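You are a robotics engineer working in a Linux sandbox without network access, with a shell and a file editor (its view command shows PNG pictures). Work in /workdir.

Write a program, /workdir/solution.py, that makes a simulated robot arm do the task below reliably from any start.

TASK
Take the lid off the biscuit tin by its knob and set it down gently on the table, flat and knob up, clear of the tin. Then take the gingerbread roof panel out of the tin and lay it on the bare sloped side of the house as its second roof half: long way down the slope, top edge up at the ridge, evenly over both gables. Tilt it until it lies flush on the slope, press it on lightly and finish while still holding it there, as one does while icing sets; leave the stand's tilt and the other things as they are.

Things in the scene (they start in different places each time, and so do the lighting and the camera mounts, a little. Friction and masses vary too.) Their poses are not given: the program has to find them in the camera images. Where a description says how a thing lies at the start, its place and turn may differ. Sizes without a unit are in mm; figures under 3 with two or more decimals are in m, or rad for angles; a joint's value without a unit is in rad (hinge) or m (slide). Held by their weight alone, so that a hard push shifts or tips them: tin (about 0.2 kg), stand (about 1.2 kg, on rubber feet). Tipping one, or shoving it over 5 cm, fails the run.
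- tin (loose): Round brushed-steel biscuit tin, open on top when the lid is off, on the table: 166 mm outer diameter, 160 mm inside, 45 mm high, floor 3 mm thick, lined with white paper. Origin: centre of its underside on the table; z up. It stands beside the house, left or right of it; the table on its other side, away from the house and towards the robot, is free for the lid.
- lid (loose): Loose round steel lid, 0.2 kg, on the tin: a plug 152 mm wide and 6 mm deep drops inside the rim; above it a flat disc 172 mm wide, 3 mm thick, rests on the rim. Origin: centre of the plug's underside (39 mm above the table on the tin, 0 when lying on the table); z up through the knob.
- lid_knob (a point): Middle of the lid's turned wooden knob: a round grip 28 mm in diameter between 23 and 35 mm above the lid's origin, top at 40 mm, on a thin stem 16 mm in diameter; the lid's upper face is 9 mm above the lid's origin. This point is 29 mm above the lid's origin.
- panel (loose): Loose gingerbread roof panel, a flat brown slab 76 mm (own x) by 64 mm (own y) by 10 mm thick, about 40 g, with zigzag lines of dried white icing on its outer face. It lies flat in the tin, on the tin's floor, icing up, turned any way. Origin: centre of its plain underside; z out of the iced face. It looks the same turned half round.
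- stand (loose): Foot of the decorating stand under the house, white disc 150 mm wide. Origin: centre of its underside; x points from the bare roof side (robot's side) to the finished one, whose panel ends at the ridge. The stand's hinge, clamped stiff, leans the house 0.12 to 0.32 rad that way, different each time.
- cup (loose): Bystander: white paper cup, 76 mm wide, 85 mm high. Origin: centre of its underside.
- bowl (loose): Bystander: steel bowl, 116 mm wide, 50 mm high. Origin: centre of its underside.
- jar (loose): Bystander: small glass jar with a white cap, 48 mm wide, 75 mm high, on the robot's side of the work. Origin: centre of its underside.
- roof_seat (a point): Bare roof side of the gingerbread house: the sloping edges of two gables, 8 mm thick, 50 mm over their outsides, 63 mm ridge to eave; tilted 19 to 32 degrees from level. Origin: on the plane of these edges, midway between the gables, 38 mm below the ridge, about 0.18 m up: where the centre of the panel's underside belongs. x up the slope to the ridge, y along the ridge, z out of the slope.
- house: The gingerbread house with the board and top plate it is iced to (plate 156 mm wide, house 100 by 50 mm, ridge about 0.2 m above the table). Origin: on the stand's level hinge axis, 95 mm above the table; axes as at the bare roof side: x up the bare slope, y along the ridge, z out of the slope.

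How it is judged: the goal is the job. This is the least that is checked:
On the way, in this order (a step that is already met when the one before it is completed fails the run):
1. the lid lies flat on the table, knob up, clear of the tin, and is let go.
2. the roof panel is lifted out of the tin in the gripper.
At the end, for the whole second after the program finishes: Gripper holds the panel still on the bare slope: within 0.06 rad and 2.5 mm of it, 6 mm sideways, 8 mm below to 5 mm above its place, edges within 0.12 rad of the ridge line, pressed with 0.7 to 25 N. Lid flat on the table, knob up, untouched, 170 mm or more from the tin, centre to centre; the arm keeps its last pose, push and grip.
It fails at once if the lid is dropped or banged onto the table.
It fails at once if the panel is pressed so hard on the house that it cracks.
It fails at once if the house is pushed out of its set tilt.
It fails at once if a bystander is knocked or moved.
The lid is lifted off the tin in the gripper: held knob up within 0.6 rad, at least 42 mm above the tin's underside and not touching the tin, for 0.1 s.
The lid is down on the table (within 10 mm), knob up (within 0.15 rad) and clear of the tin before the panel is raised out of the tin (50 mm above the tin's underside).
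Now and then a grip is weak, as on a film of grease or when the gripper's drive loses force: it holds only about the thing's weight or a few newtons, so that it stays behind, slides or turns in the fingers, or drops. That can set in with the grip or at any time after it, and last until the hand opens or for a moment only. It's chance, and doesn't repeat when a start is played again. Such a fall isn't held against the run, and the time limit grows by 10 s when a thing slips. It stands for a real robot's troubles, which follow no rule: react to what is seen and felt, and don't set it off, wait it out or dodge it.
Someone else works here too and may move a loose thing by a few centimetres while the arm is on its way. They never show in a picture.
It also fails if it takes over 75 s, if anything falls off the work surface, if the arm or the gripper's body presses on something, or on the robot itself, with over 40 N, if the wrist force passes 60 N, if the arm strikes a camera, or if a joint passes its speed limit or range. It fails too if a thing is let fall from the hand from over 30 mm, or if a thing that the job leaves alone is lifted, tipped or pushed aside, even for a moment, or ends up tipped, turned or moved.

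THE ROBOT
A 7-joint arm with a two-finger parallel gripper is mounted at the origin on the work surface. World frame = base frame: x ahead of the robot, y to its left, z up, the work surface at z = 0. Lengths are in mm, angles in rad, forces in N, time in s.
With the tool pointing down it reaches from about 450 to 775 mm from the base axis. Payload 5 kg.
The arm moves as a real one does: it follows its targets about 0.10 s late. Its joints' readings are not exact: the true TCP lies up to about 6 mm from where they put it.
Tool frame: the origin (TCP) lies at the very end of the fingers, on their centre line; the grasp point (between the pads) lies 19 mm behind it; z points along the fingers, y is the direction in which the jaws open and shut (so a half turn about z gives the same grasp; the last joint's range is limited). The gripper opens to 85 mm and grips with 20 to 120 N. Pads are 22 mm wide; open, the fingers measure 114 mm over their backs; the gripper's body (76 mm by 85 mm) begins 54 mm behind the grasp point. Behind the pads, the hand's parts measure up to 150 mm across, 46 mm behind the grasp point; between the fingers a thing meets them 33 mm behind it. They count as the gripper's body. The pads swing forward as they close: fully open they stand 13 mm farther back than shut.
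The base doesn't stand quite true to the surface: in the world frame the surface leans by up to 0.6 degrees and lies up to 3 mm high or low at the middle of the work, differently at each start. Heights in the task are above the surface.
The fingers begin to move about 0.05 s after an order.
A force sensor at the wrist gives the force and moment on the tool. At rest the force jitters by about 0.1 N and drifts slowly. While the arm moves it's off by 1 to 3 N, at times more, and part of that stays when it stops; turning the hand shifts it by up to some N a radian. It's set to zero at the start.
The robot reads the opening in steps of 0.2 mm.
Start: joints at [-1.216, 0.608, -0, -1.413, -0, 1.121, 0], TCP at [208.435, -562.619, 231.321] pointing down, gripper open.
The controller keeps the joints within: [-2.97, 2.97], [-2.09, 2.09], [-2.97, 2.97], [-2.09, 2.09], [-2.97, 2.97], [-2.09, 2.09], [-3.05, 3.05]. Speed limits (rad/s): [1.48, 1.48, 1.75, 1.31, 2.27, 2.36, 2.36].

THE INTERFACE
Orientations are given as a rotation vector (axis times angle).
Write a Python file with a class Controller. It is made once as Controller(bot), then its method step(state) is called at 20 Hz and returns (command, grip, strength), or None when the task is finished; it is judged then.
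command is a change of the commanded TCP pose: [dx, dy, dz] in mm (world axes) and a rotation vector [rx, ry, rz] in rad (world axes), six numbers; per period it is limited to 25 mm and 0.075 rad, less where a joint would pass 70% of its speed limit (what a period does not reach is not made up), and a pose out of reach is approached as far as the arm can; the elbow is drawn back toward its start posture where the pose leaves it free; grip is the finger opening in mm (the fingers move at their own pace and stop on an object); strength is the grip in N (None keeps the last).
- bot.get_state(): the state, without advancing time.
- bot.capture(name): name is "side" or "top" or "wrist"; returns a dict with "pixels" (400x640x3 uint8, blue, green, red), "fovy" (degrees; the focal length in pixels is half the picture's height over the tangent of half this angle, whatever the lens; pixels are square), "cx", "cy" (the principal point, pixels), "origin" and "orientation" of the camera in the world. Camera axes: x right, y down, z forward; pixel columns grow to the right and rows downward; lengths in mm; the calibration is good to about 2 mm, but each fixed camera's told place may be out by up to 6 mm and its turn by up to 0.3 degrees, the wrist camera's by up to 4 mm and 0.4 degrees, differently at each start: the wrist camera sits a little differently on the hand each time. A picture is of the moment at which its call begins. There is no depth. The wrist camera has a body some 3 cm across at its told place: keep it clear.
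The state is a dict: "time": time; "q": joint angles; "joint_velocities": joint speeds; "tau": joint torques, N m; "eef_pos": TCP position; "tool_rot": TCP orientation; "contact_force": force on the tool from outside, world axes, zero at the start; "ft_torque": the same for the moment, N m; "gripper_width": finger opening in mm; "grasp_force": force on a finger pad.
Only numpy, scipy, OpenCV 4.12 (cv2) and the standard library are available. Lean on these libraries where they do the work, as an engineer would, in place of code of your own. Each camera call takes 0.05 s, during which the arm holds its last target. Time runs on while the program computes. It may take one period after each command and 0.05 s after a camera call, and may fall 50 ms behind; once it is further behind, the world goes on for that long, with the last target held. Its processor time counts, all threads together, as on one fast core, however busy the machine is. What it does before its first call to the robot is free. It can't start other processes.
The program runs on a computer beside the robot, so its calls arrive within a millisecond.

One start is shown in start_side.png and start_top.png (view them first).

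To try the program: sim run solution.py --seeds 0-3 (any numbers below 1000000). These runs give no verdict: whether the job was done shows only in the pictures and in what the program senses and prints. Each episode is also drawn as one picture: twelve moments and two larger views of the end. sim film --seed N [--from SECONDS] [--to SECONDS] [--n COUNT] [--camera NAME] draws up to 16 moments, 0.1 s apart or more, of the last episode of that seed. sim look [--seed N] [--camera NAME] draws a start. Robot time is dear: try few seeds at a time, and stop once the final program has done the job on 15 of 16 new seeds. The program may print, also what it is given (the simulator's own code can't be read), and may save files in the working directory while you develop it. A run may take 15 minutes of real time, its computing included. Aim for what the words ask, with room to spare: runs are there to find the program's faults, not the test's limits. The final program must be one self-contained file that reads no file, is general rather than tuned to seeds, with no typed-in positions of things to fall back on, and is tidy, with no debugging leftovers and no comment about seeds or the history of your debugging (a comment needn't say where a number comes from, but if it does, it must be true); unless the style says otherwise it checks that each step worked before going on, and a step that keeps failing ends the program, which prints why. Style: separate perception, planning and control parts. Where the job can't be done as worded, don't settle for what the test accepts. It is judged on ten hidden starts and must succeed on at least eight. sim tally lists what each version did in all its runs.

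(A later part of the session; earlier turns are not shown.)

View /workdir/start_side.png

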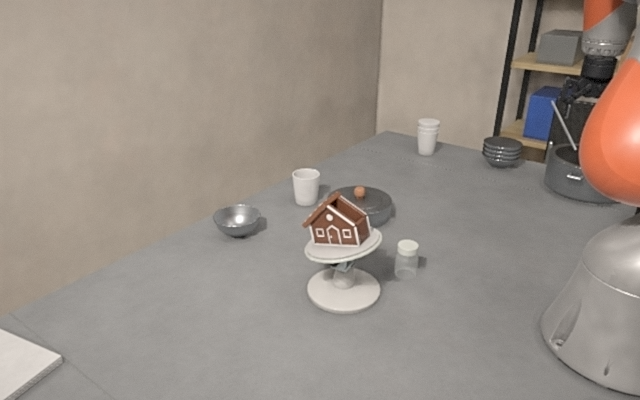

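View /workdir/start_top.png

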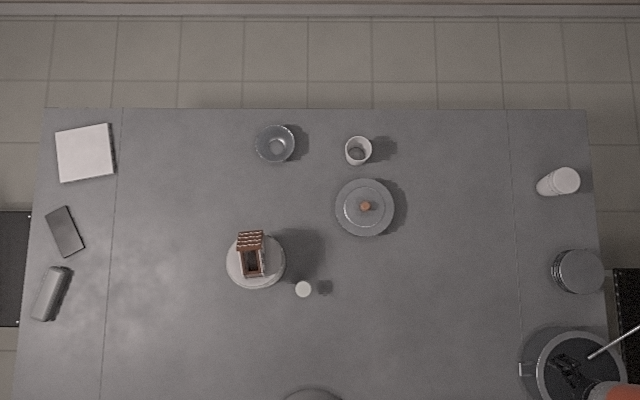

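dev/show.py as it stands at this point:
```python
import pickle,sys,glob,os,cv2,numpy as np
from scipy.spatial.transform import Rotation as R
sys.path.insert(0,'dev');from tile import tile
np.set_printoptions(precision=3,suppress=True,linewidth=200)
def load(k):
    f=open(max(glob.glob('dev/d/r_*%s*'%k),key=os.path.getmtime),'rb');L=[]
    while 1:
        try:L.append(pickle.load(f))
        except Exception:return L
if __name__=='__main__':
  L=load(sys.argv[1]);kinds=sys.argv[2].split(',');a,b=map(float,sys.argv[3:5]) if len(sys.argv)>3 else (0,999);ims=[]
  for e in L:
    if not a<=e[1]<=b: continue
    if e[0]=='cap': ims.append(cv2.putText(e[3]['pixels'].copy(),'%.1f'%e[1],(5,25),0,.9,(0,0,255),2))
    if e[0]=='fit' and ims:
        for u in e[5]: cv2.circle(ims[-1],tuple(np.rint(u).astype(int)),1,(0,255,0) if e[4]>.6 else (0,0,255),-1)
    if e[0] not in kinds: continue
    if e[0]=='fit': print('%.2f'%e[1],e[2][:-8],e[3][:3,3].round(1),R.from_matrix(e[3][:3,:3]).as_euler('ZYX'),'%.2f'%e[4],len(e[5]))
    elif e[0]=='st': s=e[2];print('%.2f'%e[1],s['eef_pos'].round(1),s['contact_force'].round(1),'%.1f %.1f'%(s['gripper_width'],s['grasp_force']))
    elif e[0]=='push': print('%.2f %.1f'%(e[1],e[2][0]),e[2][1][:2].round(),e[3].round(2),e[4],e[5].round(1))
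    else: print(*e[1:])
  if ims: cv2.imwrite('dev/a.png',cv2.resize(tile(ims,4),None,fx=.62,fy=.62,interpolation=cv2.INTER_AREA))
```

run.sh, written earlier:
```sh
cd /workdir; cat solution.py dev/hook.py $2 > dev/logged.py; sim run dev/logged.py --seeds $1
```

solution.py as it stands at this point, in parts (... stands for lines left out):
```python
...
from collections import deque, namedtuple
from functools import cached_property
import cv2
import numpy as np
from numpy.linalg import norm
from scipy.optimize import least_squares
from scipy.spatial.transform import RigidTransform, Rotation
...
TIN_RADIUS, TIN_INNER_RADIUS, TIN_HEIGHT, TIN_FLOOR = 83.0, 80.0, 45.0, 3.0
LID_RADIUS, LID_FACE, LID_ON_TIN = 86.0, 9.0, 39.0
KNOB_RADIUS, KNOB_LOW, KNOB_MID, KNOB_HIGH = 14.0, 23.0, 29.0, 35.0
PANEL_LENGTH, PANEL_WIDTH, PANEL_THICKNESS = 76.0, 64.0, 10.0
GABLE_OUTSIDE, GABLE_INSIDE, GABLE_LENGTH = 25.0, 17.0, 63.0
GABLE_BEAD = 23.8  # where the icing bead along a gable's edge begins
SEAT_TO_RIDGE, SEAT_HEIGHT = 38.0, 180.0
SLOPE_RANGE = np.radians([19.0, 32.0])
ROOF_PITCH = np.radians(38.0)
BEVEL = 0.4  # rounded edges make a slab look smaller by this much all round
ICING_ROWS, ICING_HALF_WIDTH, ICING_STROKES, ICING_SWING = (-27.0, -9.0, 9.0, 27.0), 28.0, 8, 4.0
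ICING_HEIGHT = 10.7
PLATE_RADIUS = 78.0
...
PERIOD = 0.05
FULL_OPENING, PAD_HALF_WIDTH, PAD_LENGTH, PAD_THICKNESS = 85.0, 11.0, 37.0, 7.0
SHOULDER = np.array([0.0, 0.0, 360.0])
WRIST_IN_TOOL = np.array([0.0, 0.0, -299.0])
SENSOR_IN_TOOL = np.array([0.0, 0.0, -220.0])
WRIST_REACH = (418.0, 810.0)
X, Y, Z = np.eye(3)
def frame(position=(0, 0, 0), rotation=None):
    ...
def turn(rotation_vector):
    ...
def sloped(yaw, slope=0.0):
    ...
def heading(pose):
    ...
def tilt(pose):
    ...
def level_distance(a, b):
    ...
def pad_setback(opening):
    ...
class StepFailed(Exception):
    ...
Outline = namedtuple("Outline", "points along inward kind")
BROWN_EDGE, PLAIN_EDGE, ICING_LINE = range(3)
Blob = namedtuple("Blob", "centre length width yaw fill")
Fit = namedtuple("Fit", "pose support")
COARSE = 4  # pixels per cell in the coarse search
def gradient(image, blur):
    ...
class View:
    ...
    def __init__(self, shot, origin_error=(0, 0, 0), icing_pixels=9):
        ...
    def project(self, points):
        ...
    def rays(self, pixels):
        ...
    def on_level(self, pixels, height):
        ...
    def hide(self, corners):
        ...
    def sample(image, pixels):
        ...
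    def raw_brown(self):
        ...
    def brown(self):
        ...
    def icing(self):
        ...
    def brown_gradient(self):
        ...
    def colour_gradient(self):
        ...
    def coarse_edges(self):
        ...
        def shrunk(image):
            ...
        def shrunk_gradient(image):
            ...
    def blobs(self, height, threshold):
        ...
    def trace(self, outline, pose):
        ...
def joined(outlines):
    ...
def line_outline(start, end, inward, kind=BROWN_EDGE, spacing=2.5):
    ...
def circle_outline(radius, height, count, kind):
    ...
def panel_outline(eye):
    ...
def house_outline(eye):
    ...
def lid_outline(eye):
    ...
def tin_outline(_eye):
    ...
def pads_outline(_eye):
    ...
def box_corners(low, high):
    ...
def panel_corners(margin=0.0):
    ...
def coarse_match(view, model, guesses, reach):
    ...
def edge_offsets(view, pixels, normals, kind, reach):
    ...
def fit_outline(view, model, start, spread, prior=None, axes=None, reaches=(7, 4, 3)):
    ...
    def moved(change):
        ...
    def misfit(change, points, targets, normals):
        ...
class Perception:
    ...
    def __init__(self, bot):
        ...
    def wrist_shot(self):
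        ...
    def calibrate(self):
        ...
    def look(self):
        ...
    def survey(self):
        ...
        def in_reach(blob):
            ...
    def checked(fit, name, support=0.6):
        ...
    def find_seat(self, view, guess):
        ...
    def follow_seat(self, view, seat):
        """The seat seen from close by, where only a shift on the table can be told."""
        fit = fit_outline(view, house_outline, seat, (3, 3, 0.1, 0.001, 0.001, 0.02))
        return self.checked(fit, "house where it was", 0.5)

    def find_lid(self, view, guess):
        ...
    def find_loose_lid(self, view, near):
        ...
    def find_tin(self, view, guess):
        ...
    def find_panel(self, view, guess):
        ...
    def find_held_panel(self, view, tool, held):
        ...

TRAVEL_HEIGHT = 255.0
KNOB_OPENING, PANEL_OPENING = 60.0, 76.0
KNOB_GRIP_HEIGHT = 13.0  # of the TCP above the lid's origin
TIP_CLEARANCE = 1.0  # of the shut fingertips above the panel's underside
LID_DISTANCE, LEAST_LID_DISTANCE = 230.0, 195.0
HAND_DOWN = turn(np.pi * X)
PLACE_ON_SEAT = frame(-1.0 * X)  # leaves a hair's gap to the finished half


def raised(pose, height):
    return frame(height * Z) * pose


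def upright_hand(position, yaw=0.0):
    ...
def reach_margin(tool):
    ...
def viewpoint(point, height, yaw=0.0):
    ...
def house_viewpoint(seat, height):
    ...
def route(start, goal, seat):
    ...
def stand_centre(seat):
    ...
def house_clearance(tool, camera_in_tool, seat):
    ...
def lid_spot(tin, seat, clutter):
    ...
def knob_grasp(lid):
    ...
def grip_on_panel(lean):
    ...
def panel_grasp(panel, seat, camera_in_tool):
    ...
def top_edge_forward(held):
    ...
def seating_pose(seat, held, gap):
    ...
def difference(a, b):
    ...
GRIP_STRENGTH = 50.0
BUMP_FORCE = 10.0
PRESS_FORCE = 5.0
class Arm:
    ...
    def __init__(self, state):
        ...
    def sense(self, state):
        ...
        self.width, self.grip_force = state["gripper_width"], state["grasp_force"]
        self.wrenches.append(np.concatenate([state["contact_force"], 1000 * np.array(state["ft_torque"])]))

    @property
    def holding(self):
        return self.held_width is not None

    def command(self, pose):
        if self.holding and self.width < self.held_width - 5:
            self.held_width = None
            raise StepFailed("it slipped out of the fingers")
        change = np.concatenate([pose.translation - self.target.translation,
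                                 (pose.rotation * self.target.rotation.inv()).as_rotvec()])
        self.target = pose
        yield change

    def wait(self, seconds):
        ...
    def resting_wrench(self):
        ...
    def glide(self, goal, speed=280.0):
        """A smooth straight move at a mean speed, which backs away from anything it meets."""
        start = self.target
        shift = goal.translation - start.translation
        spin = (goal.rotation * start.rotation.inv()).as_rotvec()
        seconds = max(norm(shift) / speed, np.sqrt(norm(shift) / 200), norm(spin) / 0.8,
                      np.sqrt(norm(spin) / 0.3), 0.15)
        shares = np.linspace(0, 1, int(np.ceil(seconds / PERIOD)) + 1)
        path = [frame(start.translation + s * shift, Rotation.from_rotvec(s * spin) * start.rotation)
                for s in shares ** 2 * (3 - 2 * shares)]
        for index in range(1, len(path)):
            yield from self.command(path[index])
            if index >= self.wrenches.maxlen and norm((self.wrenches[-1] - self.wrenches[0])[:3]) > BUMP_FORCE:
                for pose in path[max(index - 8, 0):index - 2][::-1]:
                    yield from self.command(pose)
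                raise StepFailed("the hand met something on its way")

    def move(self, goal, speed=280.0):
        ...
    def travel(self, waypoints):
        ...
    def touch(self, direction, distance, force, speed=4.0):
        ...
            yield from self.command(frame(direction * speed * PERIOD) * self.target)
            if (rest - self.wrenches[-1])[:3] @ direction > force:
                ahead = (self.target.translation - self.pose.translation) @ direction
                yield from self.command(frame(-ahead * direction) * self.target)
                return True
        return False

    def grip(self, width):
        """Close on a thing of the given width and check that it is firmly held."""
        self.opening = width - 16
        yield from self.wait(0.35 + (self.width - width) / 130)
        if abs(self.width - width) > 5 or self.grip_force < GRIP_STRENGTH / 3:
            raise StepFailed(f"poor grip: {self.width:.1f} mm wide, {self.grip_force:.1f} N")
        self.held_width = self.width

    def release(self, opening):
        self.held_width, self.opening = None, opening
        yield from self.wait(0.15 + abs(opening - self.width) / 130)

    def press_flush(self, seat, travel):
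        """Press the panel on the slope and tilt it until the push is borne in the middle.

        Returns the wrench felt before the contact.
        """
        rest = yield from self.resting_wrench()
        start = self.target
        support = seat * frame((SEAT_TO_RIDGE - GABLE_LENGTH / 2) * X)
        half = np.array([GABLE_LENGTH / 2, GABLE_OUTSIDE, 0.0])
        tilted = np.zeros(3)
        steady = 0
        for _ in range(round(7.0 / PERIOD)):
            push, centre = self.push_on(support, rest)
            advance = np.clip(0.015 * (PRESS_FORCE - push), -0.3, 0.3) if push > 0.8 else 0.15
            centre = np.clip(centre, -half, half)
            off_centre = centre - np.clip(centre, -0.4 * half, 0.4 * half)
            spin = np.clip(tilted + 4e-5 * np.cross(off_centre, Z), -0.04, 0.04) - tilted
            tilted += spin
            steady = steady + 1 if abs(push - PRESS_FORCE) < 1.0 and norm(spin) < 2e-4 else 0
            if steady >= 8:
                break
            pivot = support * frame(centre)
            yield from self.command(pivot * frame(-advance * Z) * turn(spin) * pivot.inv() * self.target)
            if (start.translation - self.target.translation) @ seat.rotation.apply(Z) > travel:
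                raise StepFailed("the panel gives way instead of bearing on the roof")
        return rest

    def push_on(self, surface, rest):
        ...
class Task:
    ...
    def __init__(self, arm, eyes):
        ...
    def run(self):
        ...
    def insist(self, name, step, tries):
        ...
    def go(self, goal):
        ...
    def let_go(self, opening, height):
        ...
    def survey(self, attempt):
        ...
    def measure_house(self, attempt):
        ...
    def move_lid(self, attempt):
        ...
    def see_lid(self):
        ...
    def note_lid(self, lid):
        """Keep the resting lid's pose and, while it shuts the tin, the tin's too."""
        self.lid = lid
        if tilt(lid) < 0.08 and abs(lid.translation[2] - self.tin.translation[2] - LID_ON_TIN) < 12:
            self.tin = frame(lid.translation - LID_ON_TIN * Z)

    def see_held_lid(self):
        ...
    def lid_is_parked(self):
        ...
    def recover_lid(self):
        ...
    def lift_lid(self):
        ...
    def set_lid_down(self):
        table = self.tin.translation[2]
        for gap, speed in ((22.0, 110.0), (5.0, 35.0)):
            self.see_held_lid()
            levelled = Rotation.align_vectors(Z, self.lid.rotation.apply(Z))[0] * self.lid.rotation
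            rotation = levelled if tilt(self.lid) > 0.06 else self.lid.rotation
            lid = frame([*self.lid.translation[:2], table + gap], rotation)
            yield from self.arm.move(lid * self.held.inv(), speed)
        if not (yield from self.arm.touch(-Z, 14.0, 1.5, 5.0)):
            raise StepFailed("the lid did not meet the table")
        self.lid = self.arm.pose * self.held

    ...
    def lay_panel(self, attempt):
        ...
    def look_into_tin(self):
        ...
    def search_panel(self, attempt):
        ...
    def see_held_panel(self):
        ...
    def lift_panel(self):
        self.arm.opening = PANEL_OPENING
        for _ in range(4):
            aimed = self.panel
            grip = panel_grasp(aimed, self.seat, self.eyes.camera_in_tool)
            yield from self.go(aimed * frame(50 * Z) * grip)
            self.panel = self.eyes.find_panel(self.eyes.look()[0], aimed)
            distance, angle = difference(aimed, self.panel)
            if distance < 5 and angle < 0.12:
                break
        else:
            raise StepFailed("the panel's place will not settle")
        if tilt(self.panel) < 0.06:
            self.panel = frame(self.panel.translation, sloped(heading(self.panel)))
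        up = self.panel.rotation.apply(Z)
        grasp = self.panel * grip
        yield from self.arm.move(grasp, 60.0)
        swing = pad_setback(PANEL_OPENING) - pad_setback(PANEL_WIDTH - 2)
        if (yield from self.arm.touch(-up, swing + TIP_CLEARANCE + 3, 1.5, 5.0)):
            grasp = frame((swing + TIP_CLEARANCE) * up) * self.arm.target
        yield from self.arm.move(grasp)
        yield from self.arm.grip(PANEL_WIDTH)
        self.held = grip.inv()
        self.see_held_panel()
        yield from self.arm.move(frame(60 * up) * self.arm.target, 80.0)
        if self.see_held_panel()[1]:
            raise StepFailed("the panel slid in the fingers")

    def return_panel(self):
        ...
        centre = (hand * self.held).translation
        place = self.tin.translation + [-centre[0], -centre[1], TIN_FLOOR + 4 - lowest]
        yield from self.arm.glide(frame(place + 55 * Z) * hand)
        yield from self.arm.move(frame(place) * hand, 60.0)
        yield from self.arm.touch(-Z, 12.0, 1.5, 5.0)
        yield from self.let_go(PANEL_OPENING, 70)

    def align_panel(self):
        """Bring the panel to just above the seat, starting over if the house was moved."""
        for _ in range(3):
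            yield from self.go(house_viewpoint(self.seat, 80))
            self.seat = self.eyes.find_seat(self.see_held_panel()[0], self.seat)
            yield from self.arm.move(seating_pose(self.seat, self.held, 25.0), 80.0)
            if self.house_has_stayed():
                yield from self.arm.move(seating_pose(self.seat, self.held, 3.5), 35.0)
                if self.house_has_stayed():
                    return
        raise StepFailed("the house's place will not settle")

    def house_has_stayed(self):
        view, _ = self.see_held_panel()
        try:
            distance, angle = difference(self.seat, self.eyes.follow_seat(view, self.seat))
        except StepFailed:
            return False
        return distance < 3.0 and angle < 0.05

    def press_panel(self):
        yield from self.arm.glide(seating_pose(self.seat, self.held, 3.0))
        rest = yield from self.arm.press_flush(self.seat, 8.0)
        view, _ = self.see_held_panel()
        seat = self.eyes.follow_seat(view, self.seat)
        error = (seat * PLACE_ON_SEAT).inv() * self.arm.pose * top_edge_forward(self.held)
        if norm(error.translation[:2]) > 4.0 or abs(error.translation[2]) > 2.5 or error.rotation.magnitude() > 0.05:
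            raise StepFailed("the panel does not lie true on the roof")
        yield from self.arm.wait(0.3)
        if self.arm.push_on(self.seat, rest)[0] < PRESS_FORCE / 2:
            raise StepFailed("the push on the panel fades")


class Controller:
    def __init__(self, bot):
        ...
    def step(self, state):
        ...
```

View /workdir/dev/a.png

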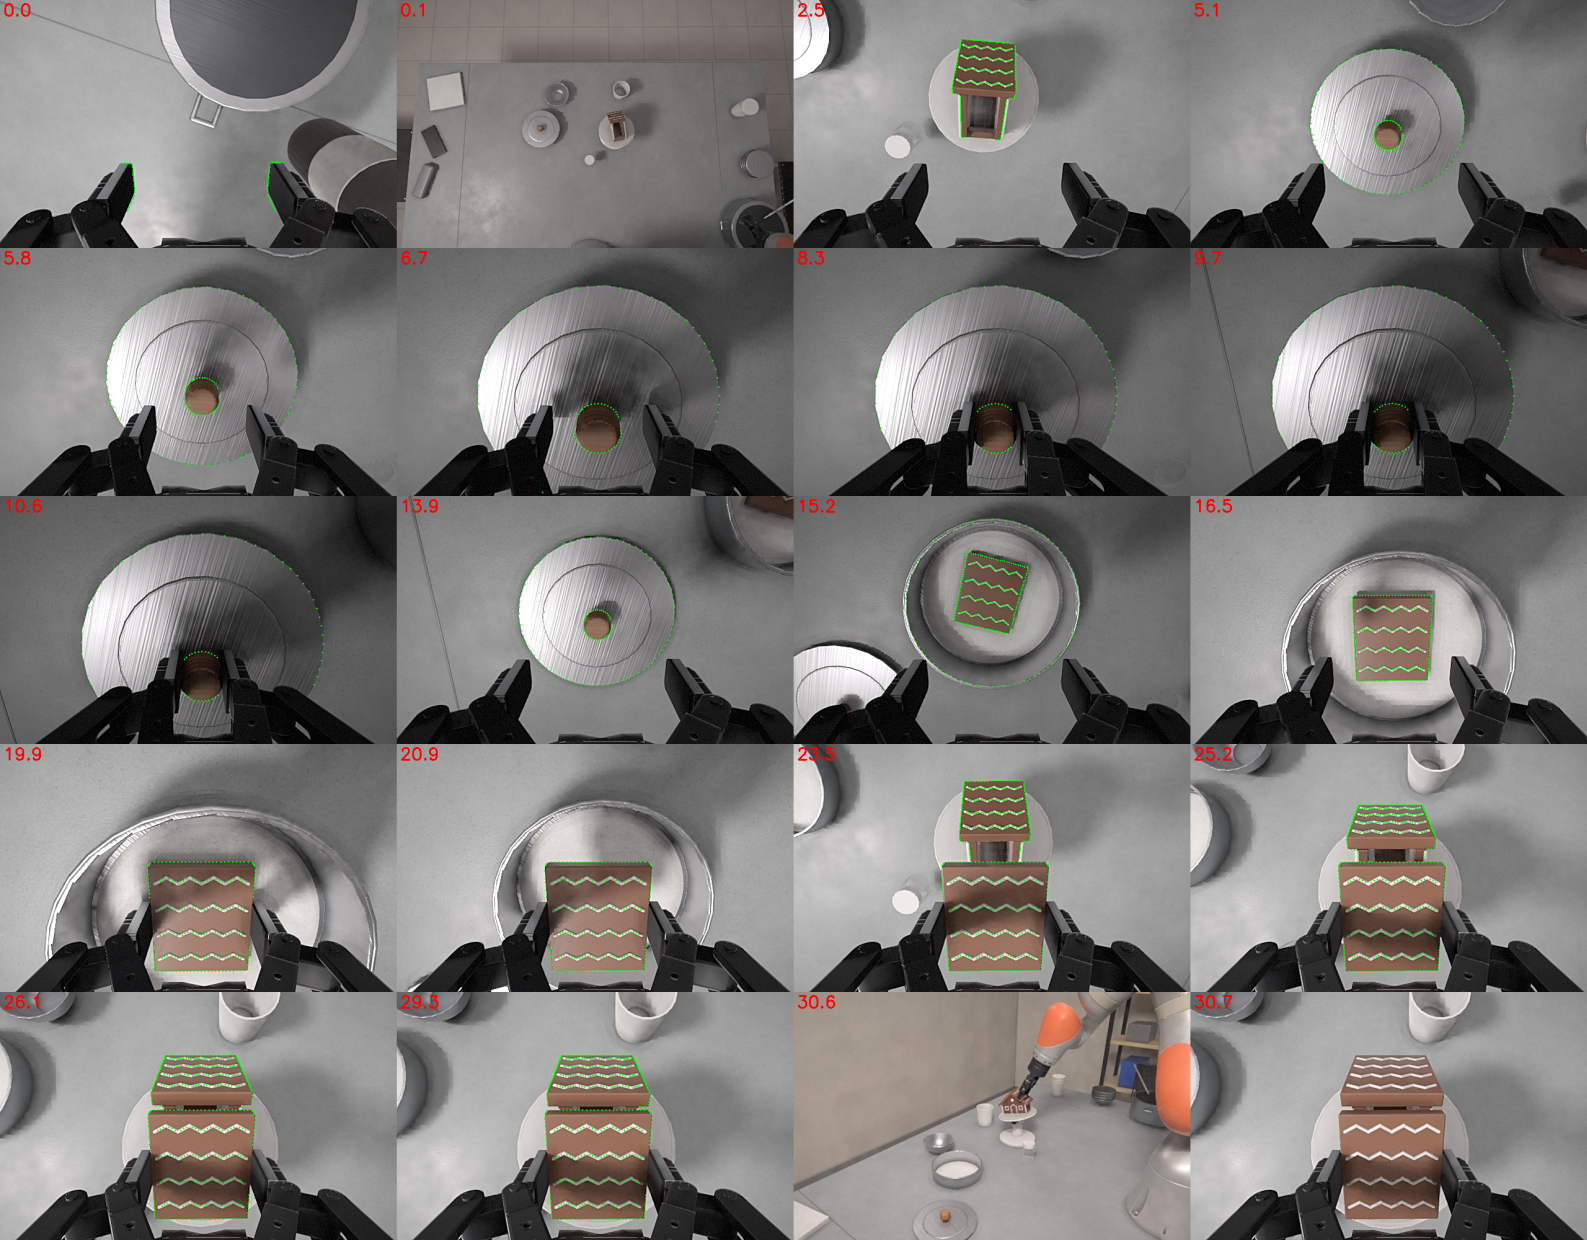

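```bash
cd /workdir; sed -i 's/advance = np.clip(0.015 \* (PRESS_FORCE - push), -0.3, 0.3) if push > 0.8 else 0.15/advance = 0.007 * (PRESS_FORCE - push) if push > 0.7 else 0.09/' solution.py
python3 - <<'E'
import sys;sys.path.insert(0,'dev')
from show import *
c=[e for e in load('') if e[0]=='cap']
cv2.imwrite('dev/b.png',tile([cv2.resize(c[-1][3]['pixels'][80:260,220:430],None,fx=4,fy=4,interpolation=2),cv2.resize(c[-2][3]['pixels'][125:215,310:415],None,fx=8,fy=8,interpolation=2)],2))
E
for s in 28 20 6; do bash dev/run.sh $s & done; wait
```

View /workdir/dev/b.png

```text
seed 28: ran (35.18 s, 0.43 s of it while the program computed)
  peaks (forces smoothed over 0.04 s; joint_speed as a share of its limit): {'wrist_N': 11.29, 'joint_speed': 0.6}
  printed:
    dev/d/r_87908517681.pkl
    13.0 touch True 4.43
    21.2 touch True 5.25
    32.8 Done: holding the panel on the roof.
    32.8 seat [ 681. -116.  187.] slope 0.445 lean 0.01 err [-0.9 -0.1 -0. ] [0.006 0.004 0.   ] push (np.float64(5.251589202262593), array([-3.805, -4.076,  0.   ]))
    33.8 after 1 s (np.float64(5.120931236836002), array([-11.13 ,  -2.787,   0.   ]))
seed 28 drawn, picture: /workdir/pics/film_8_28.png
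1 run
seed 20: ran (62.37 s, 0.67 s of it while the program computed)
  peaks (forces smoothed over 0.04 s; joint_speed as a share of its limit): {'wrist_N': 13.51, 'joint_speed': 0.53}
  printed:
    dev/d/r_87908488749.pkl
    13.0 touch True 3.25
    21.2 touch True 4.65
    22.6 Try 1 to lay the panel failed: the hand met something on its way.
    26.1 touch True 3.25
    34.8 touch True 4.45
    36.2 Try 2 to lay the panel failed: the hand met something on its way.
    39.8 touch True 3.8
    47.9 touch True 4.67
    60.0 Done: holding the panel on the roof.
    60.0 seat [636.  86. 183.] slope 0.539 lean 0.01 err [-1.  -0.   0.7] [-0.007 -0.001 -0.   ] push (np.float64(4.780895081647216), array([ 5.625, -7.595,  0.   ]))
    61.0 after 1 s (np.float64(4.807165067912751), array([ 7.233, -2.207,  0.   ]))
seed 20 drawn, picture: /workdir/pics/film_9_20.png
1 run
seed 6: ran (70.12 s, 0.67 s of it while the program computed)
  peaks (forces smoothed over 0.04 s; joint_speed as a share of its limit): {'wrist_N': 16.48, 'joint_speed': 0.48}
  printed:
    dev/d/r_87908560222.pkl
    12.3 touch True 2.53
    18.9 touch True 5.49
    20.3 Try 1 to lay the panel failed: the hand met something on its way.
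    23.7 touch True 2.49
    29.5 touch True 5.51
    30.4 Try 2 to lay the panel failed: poor grip: 63.7 mm wide, 8.4 N.
    35.4 touch True 5.49
    36.8 Try 3 to lay the panel failed: the hand met something on its way.
    40.2 touch True 2.75
    46.1 touch True 5.51
    47.5 Try 4 to lay the panel failed: the hand met something on its way.
    50.9 touch True 2.77
    56.7 touch True 5.51
    58.1 Try 5 to lay the panel failed: the hand met something on its way.
    61.6 touch True 3.0
    67.4 touch True 5.52
    68.8 Try 6 to lay the panel failed: the hand met something on its way.
    68.8 Stopped: could not lay the panel: the hand met something on its way.
seed 6 drawn, picture: /workdir/pics/film_7_6.png
1 run
```

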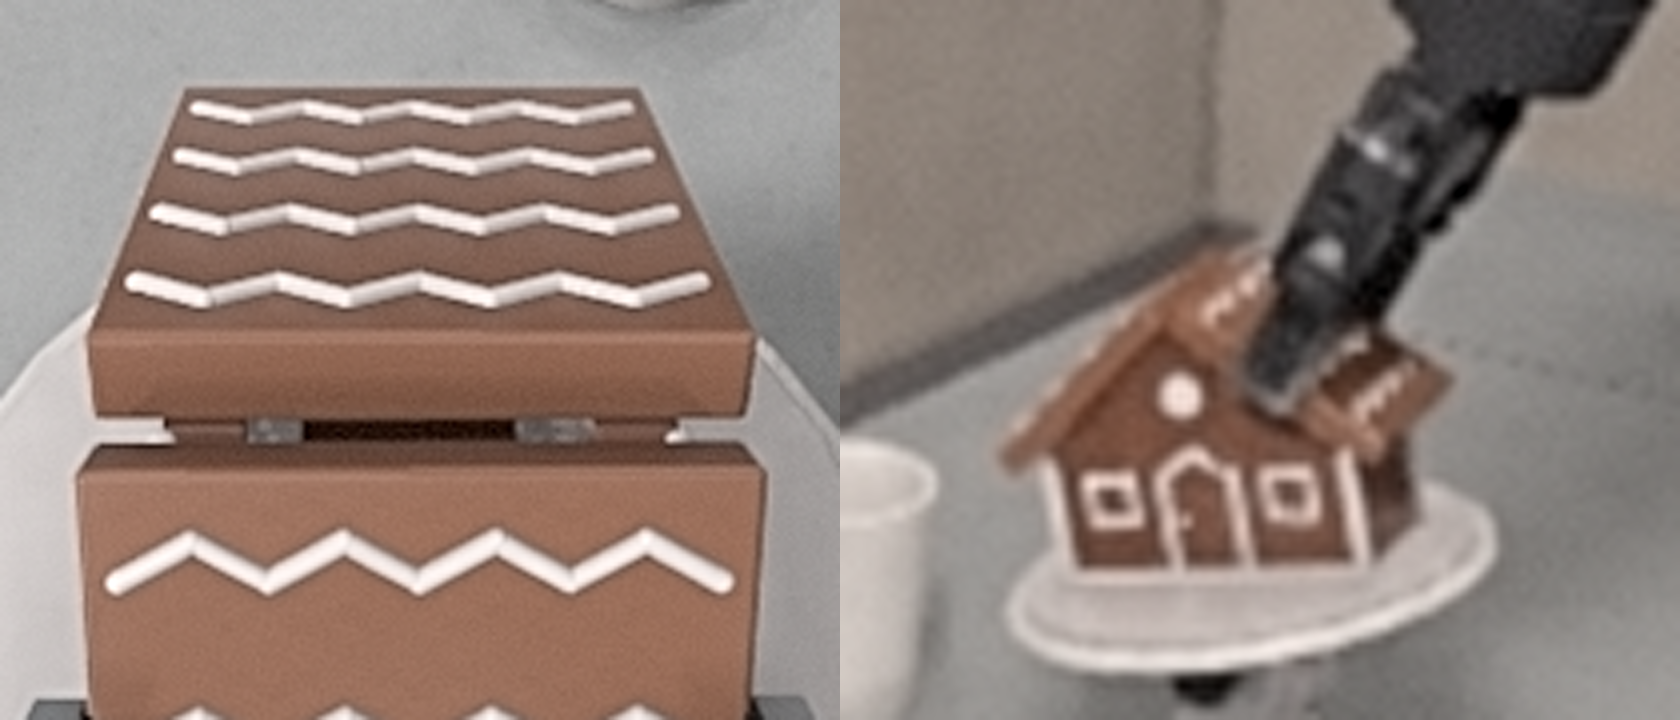

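```bash
cd /workdir; python3 dev/show.py 560222 st,msg,fit 18.7 20.4; python3 dev/show.py 560222 st,msg,fit 29.9 30.5;  python3 dev/show.py 560222 st,msg,fit 6.5 7.8; python3 dev/show.py 488749 push,fit 45 99 | awk 'NR<12||NR>36'
```

```text
18.72 [590.5 101.9  -5.1] [-2.9 -0.5  0.2] 76.0 0.0
18.77 [590.4 101.9  -5.3] [-3.1 -0.4  0. ] 76.0 0.0
18.82 [590.5 101.9  -5.6] [-3.  -0.3  0.3] 76.0 0.0
18.87 [590.5 101.9  -5.8] [-4.1 -0.5  4.9] 76.0 2.6
18.92 [590.5 101.9  -5.9] [-5.8 -0.9 12.2] 76.0 6.0
18.9167 touch True 5.49
18.97 [590.5 102.   -5.8] [-4.3 -0.5  4.3] 76.0 2.2
19.02 [590.5 101.9  -5.5] [-3.2 -0.4 -0.6] 76.0 0.0
19.07 [590.4 101.9  -4.5] [-3.2 -0.1 -0.3] 76.0 0.0
19.12 [590.4 101.9  -3.1] [-2.9 -0.6  0.6] 76.0 0.0
19.17 [590.5 101.9  -1.8] [-3.2 -0.4  0.6] 76.0 0.0
19.22 [590.5 102.   -1.1] [-3.1 -0.1  0.3] 76.0 0.0
19.27 [590.5 102.   -0.8] [-3.1 -0.2  0.1] 76.0 0.0
19.32 [590.5 101.9  -0.7] [-3.  -0.2  0.1] 76.0 0.0
19.37 [590.5 101.9  -0.7] [-3.1 -0.2  0.1] 76.0 0.0
19.42 [590.5 101.9  -0.7] [-2.8 -0.3  0.2] 70.2 0.0
19.47 [590.5 102.   -0.7] [-7.4 -0.  35.4] 63.4 23.0
19.52 [590.8 102.   -0.3] [-4.4 -0.3 12.7] 62.5 52.2
19.57 [590.8 102.   -0.3] [-4.5 -0.3 13.5] 62.5 52.2
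19.62 [590.8 102.   -0.3] [-4.3 -0.4 13.1] 62.5 52.2
19.67 [590.8 102.   -0.3] [-4.5 -0.4 13.2] 62.5 52.2
19.72 [590.8 102.   -0.3] [-4.4 -0.3 13.3] 62.5 52.2
19.77 [590.8 102.   -0.3] [-4.6 -0.6 13.2] 62.5 52.2
19.82 panel [590.4 101.9   5.5] [ 2.961 -0.011  0.004] 0.95 186
19.87 [590.8 102.   -0.3] [-3.6 -0.3 11.1] 62.5 52.1
19.92 [590.7 102.   -0.1] [-3.1 -0.2 -1.3] 62.5 54.4
19.97 [590.4 101.9   0.8] [-3.1 -0.2 -1.4] 62.5 54.4
20.02 [590.3 101.9   3. ] [-3.1 -0.1 -0.7] 62.5 54.4
20.07 [590.3 101.9   6.3] [-3.1  0.3 -1.2] 62.5 54.4
20.12 [590.4 101.9  10.5] [-3.1 -0.6 -0.9] 62.5 54.4
20.17 [590.4 101.9  15. ] [-3.4 -0.4  7.3] 62.5 54.4
20.22 [591.3 102.1  13.2] [-2.4 -0.5  3.2] 62.5 54.4
20.27 [590.8 102.    7.3] [-3.4 -0.3 -2. ] 62.5 54.4
20.32 [590.4 102.    3.1] [-3.6  0.2 -2.4] 62.5 54.4
20.3167 Try 1 to lay the panel failed: the hand met something on its way.
20.37 [590.3 101.9   0.8] [-3.2 -0.1 -2.2] 62.5 54.4
29.92 [581.  101.2  -0.6] [-3.2 -0.2  0.4] 76.0 0.0
29.97 [581.  101.2  -0.6] [-3.2  0.   0.3] 76.0 0.0
30.02 [581.  101.2  -0.6] [-3.2 -0.3  0.1] 70.2 0.0
30.07 [580.9 101.2  -0.6] [-7.4  0.7 35.6] 63.4 23.0
30.12 [581.3 101.3  -0.2] [-4.6 -0.2 13.5] 62.5 52.0
30.17 [581.3 101.2  -0.2] [-4.9 -0.3 13.8] 62.5 52.0
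30.22 [581.3 101.3  -0.2] [-4.8 -0.3 14. ] 62.5 52.0
30.27 [581.3 101.3  -0.2] [-2.7  0.  -0.4] 62.3 56.9
30.32 [581.1 101.2  -0.4] [-3.1 -0.2  4.3] 62.3 57.0
30.37 [581.  101.2  -0.5] [-3.3 -0.5 -0.2] 63.7 8.4
30.3667 Try 2 to lay the panel failed: poor grip: 63.7 mm wide, 8.4 N.
30.42 [580.9 101.2  -0.6] [-3.3 -0.3  0.1] 63.9 1.9
30.47 [581.  101.2  -0.6] [-3.2 -0.3  0.3] 69.7 0.0
6.52 [576.7 100.8  55.2] [-3.8 -0.6 -1.1] 59.9 0.0
6.57 [576.7 100.8  54.3] [-3.7 -0.9 -0.5] 59.9 0.0
6.62 [576.8 100.8  54. ] [-3.5 -0.7 -0.2] 59.9 0.0
6.67 [576.8 100.8  54. ] [-3.5 -0.6 -0. ] 59.9 0.0
6.72 lid [576.9 100.7  39.9] [ 0.    -0.041  0.005] 0.92 89
6.77 [576.9 100.9  54. ] [-3.7 -0.6 -0.1] 59.9 0.0
6.82 [576.9 100.8  53.9] [-3.5 -0.7 -0.2] 54.2 0.0
6.87 [576.9 100.9  53.9] [-3.5 -0.6 -0.2] 46.8 0.0
6.92 [576.9 100.9  53.9] [-3.7 -0.8  0.1] 39.2 0.0
6.97 [576.9 100.8  53.9] [-3.6 -0.7  0.1] 31.7 0.0
7.02 [576.9 100.8  54. ] [-4.6 -0.6 11.5] 26.1 48.6
7.07 [577.  100.9  54.1] [-5.  -0.9  7.5] 25.9 48.6
7.12 [577.  100.8  54.1] [-4.9 -0.6  7.3] 25.9 48.6
7.17 [577.  100.8  54.1] [-5.  -1.   7.3] 25.9 48.6
7.22 [577.  100.9  54.1] [-5.  -0.8  7.3] 25.9 48.6
7.27 [577.  100.9  54.1] [-5.  -0.8  7.4] 25.9 48.6
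7.32 [577.  100.9  54.1] [-5.2 -0.8  7.3] 25.9 48.6
7.37 [576.9 100.9  54.2] [-4.6 -0.9  5.9] 25.9 48.7
7.42 [576.9 100.9  54.3] [-3.6 -0.4 -2.8] 25.9 49.2
7.47 [576.7 100.8  55.1] [-3.5 -1.  -3. ] 25.9 49.2
7.52 [576.7 100.8  56.9] [-3.5 -1.1 -3.4] 25.9 49.2
7.57 [576.7 100.8  59.7] [-3.8 -1.3 -3.1] 25.9 49.2
7.62 [576.7 100.8  63.2] [-3.6 -1.  -3.2] 25.9 49.2
7.67 [576.7 100.8  67.4] [-3.2 -0.5 -2.6] 25.9 49.2
7.72 [576.8 100.8  72. ] [-3.5 -0.8 -1.8] 25.9 49.2
7.77 [576.8 100.8  76.8] [-3.4 -0.9 -1.8] 25.9 49.2
45.43 panel [ 655.9 -103.3    4.1] [ 1.951  0.011 -0.006] 1.00 214
48.78 panel [ 655.9 -103.2    3.3] [ 1.95  -0.    -0.005] 1.00 186
49.78 panel [ 655.7 -103.1   62.9] [ 1.951  0.002 -0.006] 0.97 186
53.38 panel [636.   85.8 267.8] [-2.734  0.009  0.003] 0.95 186
53.57 house [636.2  86.1 182.6] [ 0.4   -0.539  0.001] 1.00 205
55.17 panel [623.6  80.9 203.3] [-2.743  0.536 -0.006] 0.97 186
55.17 house [635.9  85.9 182.6] [ 0.402 -0.539  0.   ] 0.96 197
56.07 panel [633.6  85.1 184.9] [-2.742  0.538 -0.002] 0.95 186
56.07 house [635.9  85.8 182.6] [ 0.401 -0.54   0.   ] 0.99 193
56.52 -0.0 [0. 0.] [-7.42  0.02 -2.34] [-0.002  0.004 -0.   ] [ 0.1 -0.1 -0. ]
56.57 0.0 [0. 0.] [-7.42  0.02 -2.43] [-0.002  0.004 -0.   ] [-0.  -0.   0.1]
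57.87 6.5 [ -6. -22.] [-7.42  0.01 -4.63] [-0.002  0.004 -0.   ] [-0.6  0.4  7.1]
57.92 7.3 [ -5. -22.] [-7.42  0.01 -4.63] [-0.003  0.004 -0.   ] [-0.7  0.5  7.6]
57.97 7.6 [ -7. -23.] [-7.42  0.01 -4.63] [-0.003  0.004 -0.   ] [-0.9 -0.   7.7]
58.02 7.4 [ -7. -23.] [-7.42  0.01 -4.62] [-0.004  0.004 -0.   ] [-1. -0.  7.]
58.07 6.9 [ -3. -23.] [-7.42  0.   -4.61] [-0.004  0.004 -0.   ] [-1.1 -0.1  6.7]
58.12 6.5 [ -2. -23.] [-7.42  0.   -4.61] [-0.005  0.004 -0.   ] [-1.  -0.1  6.3]
58.17 6.0 [ -3. -20.] [-7.42 -0.   -4.62] [-0.005  0.004 -0.   ] [-1.  -0.3  5.8]
58.22 5.6 [ -5. -18.] [-7.42 -0.   -4.62] [-0.006  0.004 -0.   ] [-0.9 -0.4  5.4]
58.27 5.3 [ -8. -18.] [-7.42 -0.   -4.62] [-0.006  0.004 -0.   ] [-0.9 -0.5  5.2]
58.32 5.2 [ -7. -16.] [-7.42 -0.01 -4.62] [-0.006  0.004 -0.   ] [-0.8 -0.4  5.2]
58.37 5.1 [ -4. -19.] [-7.42 -0.01 -4.62] [-0.007  0.004 -0.   ] [-0.8 -0.2  5.1]
58.42 4.9 [ -4. -20.] [-7.42 -0.01 -4.63] [-0.007  0.004 -0.   ] [-0.7 -0.4  4.8]
58.47 4.7 [ -5. -18.] [-7.42 -0.01 -4.64] [-0.007  0.004 -0.   ] [-0.7 -0.3  4.7]
58.52 4.7 [ -4. -19.] [-7.42 -0.01 -4.65] [-0.008  0.004 -0.   ] [-0.7 -0.3  4.7]
58.57 4.6 [ -1. -21.] [-7.42 -0.01 -4.66] [-0.008  0.004 -0.   ] [-0.9 -0.2  4.6]
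58.62 4.6 [  1. -19.] [-7.42 -0.02 -4.67] [-0.008  0.004 -0.   ] [-0.8 -0.4  4.6]
58.67 4.7 [  2. -17.] [-7.42 -0.02 -4.68] [-0.009  0.004 -0.   ] [-0.9 -0.3  4.7]
58.72 4.7 [  6. -18.] [-7.42 -0.02 -4.68] [-0.009  0.004 -0.   ] [-1.  -0.4  4.7]
58.77 4.8 [  7. -21.] [-7.42 -0.02 -4.69] [-0.009  0.004 -0.   ] [-0.9 -0.   4.8]
58.82 5.0 [  2. -20.] [-7.42 -0.02 -4.7 ] [-0.01   0.004 -0.   ] [-0.8 -0.   5.1]
58.87 5.3 [ 3. -9.] [-7.42 -0.02 -4.71] [-0.01   0.004 -0.   ] [-0.9  0.   5.4]
58.92 5.7 [0. 2.] [-7.42 -0.02 -4.71] [-0.01   0.004 -0.   ] [-0.6 -0.1  5.9]
58.97 5.8 [-4. 16.] [-7.42 -0.02 -4.7 ] [-0.01   0.004 -0.   ] [-0.7 -0.4  5.7]
59.02 5.8 [-3. 22.] [-7.42 -0.02 -4.7 ] [-0.01   0.004 -0.   ] [-0.5  0.1  5.9]
59.07 5.9 [-0. 17.] [-7.42 -0.02 -4.71] [-0.009  0.004 -0.   ] [-0.6  0.6  5.9]
59.12 6.0 [-2. 11.] [-7.42 -0.02 -4.71] [-0.009  0.004 -0.   ] [-0.6 -0.2  6. ]
59.17 6.0 [-5.  6.] [-7.42 -0.02 -4.7 ] [-0.009  0.004 -0.   ] [-0.7 -0.1  6.1]
59.22 6.0 [-3. -2.] [-7.42 -0.02 -4.69] [-0.009  0.004 -0.   ] [-0.8 -0.   6. ]
59.27 5.9 [-1. -5.] [-7.42 -0.02 -4.68] [-0.009  0.004 -0.   ] [-0.8 -0.2  5.8]
59.32 5.7 [-2. -4.] [-7.42 -0.02 -4.68] [-0.009  0.004 -0.   ] [-0.7 -0.2  5.5]
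59.37 5.4 [-3. -2.] [-7.42 -0.02 -4.67] [-0.009  0.004 -0.   ] [-0.6 -0.   5.4]
59.42 5.2 [-3. -2.] [-7.42 -0.02 -4.67] [-0.009  0.004 -0.   ] [-0.4  0.4  5. ]
59.47 4.9 [-4. -3.] [-7.42 -0.02 -4.67] [-0.009  0.004 -0.   ] [-0.4  0.3  4.8]
59.52 4.8 [-4. -4.] [-7.42 -0.02 -4.67] [-0.009  0.004 -0.   ] [-0.4  0.4  4.7]
59.57 4.6 [-3. -8.] [-7.42 -0.02 -4.67] [-0.009  0.004 -0.   ] [-0.5  0.4  4.5]
59.62 4.6 [-2. -8.] [-7.42 -0.02 -4.67] [-0.009  0.004 -0.   ] [-0.5  0.4  4.6]
59.67 panel [635.   85.7 182.7] [-2.742  0.54   0.006] 0.91 186
59.67 house [636.   85.8 182.6] [ 0.402 -0.54   0.   ] 0.98 191
59.97 4.8 [ 6. -8.] [-0.92 -0.02 -4.67] [-0.009  0.004 -0.   ] [-0.5  0.2  4.8]
```

```bash
cd /workdir; cat > dev/ed.py <<'E'
s=open('solution.py').read()
def rep(a,b):
    global s
    assert s.count(a)==1,(s.count(a),a)
    s=s.replace(a,b)
def between(a,b,new):
    global s
    i=s.index(a);j=s.index(b,i);s=s[:i]+new+s[j:]
def save(): open('solution.py','w').write(s)
E
python3 - <<'E'
exec(open('dev/ed.py').read())
rep("frame(-1.0 * X)","frame(-0.5 * X)")
between("        path = [frame(start.translation + s","    def move(",'''        for count, share in enumerate(shares ** 2 * (3 - 2 * shares), 1):
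            yield from self.command(frame(start.translation + share * shift,
                                          Rotation.from_rotvec(share * spin) * start.rotation))
            earlier = self.wrenches[-min(count + 1, len(self.wrenches))]
            if norm((self.wrenches[-1] - earlier)[:3]) > BUMP_FORCE and share > 0.02:
                yield from self.command(frame(-shift * 2 / max(norm(shift), 2)) * self.pose)
                yield from self.wait(0.3)
                self.target = self.pose
                raise StepFailed("the hand met something on its way")

''')
rep("int(np.ceil(seconds / PERIOD)) + 1)","int(np.ceil(seconds / PERIOD)) + 1)[1:]")
between("    def grip(self","    def release",'''    def grip(self, width):
        """Close gently on a thing of the given width and check that it is firmly held.

        The pads swing forward as they squeeze, so the hand gives way to what it feels.
        """
        rest = np.mean([self.wrenches[-1], self.wrenches[-2]], axis=0)
        self.opening = width + 5
        yield from self.wait((self.width - self.opening) / 140)
        for self.opening in [*np.arange(width + 4, width - 5, -1.0), *[width - 16] * 6]:
            force = (self.wrenches[-1] - rest)[:3]
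            yield from self.command(frame(np.clip(0.008 * force, -0.3, 0.3)) * self.target)
        if abs(self.width - width) > 5 or not self.grips_firmly:
            raise StepFailed(f"poor grip: {self.width:.1f} mm wide, {self.grip_force:.1f} N")
        self.held_width = self.width

''')
rep('''    def command(self''','''    @property
    def grips_firmly(self):
        return self.grip_force > GRIP_STRENGTH / 3

    def command(self''')
between("        yield from self.arm.move(grasp, 60.0)","        yield from self.arm.move(grasp)\n",'''        swing = pad_setback(PANEL_OPENING) - pad_setback(PANEL_WIDTH - 2)
        yield from self.arm.move(frame((1.5 - swing) * up) * grasp, 60.0)
        if (yield from self.arm.touch(-up, 5.0, 1.5)):
            grasp = frame((swing + TIP_CLEARANCE) * up) * self.arm.target
''')
rep('''        if self.see_held_panel()[1]:
            raise StepFailed("the panel slid in the fingers")''','''        _, slid = self.see_held_panel()
        if slid or not self.arm.grips_firmly:
            raise StepFailed("the panel is loose in the fingers")''')
between("    def align_panel","        rest = yield from self.arm.press_flush",'''    def align_panel(self):
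        """Bring the panel to just above the seat, measuring the house anew if it was moved."""
        yield from self.go(seating_pose(self.seat, self.held, 40.0))
        for _ in range(3):
            if self.house_has_stayed():
                yield from self.arm.move(seating_pose(self.seat, self.held, 3.5), 45.0)
                if self.house_has_stayed():
                    return
                yield from self.arm.glide(seating_pose(self.seat, self.held, 40.0))
            yield from self.arm.move(house_viewpoint(self.seat, 90))
            self.seat = self.eyes.find_seat(self.see_held_panel()[0], self.seat)
            yield from self.arm.move(seating_pose(self.seat, self.held, 40.0))
        raise StepFailed("the house's place will not settle")

    def house_has_stayed(self):
        """Check on house and panel from close by, and take over small corrections."""
        view, _ = self.see_held_panel()
        try:
            seat = self.eyes.follow_seat(view, self.seat)
        except StepFailed:
            return False
        distance, angle = difference(self.seat, seat)
        self.seat = seat
        return distance < 3.0 and angle < 0.04

    def press_panel(self):
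        yield from self.arm.glide(seating_pose(self.seat, self.held, 2.5))
''')
rep('''        fit = fit_outline(view, house_outline, seat, (3, 3, 0.1, 0.001, 0.001, 0.02))
        return self.checked(fit, "house where it was", 0.5)''','''        start = coarse_match(view, house_outline, [seat], 100)
        fits = [fit_outline(view, house_outline, pose, (3, 3, 0.1, 0.001, 0.001, 0.02)) for pose in (seat, start)]
        return self.checked(max(fits, key=lambda fit: fit.support), "house from close by")''')
rep('''        self.lid = lid
        if tilt(lid) < 0.08 and''','''        flat = tilt(lid) < 0.08
        self.lid = frame(lid.translation) if flat else lid
        if flat and''')
rep("table + gap], rotation)","table + gap + LID_RADIUS * min(tilt(self.lid), 0.06)], rotation)")
save()
E
cat > dev/x_open.py <<'E'
def _extra(s):
    yield from s.arm.glide(frame(.3*s.seat.rotation.apply(Z))*s.arm.target)
    yield from s.arm.release(72)
    for i in range(3):
        try: p=s.eyes.find_panel(s.eyes.look()[0],s.panel);print('free',(s.seat.inv()*p).translation)
        except StepFailed as e: print(e)
        yield from s.arm.wait(.3)
E
for s in 29 20 6 34; do bash dev/run.sh $s dev/x_open.py & sleep 1; done; wait
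```

```text
seed 6: stopped at 20.13 s: the force at the wrist passed 60 N (20.13 s, 0.28 s of it while the program computed)
  peaks (forces smoothed over 0.04 s; joint_speed as a share of its limit): {'wrist_N': 62.12, 'joint_speed': 0.48}
  printed:
    dev/d/r_88016227710.pkl
    12.9 touch True 3.96
    19.3 touch True 2.97
    19.7 Try 1 to lay the panel failed: the hand met something on its way.
seed 6 drawn, picture: /workdir/pics/film_12_6.png
1 run
seed 20: ran (35.73 s, 0.38 s of it while the program computed)
  peaks (forces smoothed over 0.04 s; joint_speed as a share of its limit): {'wrist_N': 12.04, 'joint_speed': 0.45}
  printed:
    dev/d/r_88015145955.pkl
    13.9 touch True 6.16
    21.8 touch True 2.18
    31.9 Done: holding the panel on the roof.
    31.9 seat [636.  85. 182.] slope 0.544 lean 0.02 err [-0.6  0.1  0.8] [-0.003  0.004 -0.   ] push (np.float64(5.130600115926737), array([ 6.353, -4.196,  0.   ]))
    32.9 after 1 s (np.float64(5.268554414433407), array([ 8.396,  0.562, -0.   ]))
    33.4 cannot make out the panel lying icing up
    33.8 cannot make out the panel lying icing up
    34.1 cannot make out the panel lying icing up
seed 29: ran (35.37 s, 0.42 s of it while the program computed)
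  peaks (forces smoothed over 0.04 s; joint_speed as a share of its limit): {'wrist_N': 9.56, 'joint_speed': 0.7}
  printed:
    dev/d/r_88014162904.pkl
    13.6 touch True 6.94
    20.3 touch True 1.8
    31.5 Done: holding the panel on the roof.
    31.5 seat [467. -97. 186.] slope 0.457 lean 0.29 err [-0.3 -0.  -0.5] [-0.005  0.002 -0.   ] push (np.float64(5.08386743961214), array([-2.36 , -8.328,  0.   ]))
    32.5 after 1 s (np.float64(4.895609614248451), array([-7.576, -9.015,  0.   ]))
    33.1 cannot make out the panel lying icing up
    33.4 cannot make out the panel lying icing up
    33.8 cannot make out the panel lying icing up
seed 20 drawn, picture: /workdir/pics/film_11_20.png
1 run
seed 34: ran (34.13 s, 0.33 s of it while the program computed)
  peaks (forces smoothed over 0.04 s; joint_speed as a share of its limit): {'wrist_N': 15.95, 'joint_speed': 0.53}
  printed:
    dev/d/r_88017324793.pkl
    13.3 touch True 5.03
    20.3 touch True 1.8
    30.3 Done: holding the panel on the roof.
    30.3 seat [ 478. -113.  181.] slope 0.516 lean 0.29 err [-0.5  0.  -0.3] [-0.003  0.004 -0.   ] push (np.float64(5.060214120703848), array([-2.551,  8.772,  0.   ]))
    31.3 after 1 s (np.float64(5.305171458455739), array([ 4.661,  8.062, -0.   ]))
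    31.8 cannot make out the panel lying icing up
    32.2 cannot make out the panel lying icing up
    32.5 cannot make out the panel lying icing up
seed 29 drawn, picture: /workdir/pics/film_10_29.png
1 run
seed 34 drawn, picture: /workdir/pics/film_13_34.png
1 run
```

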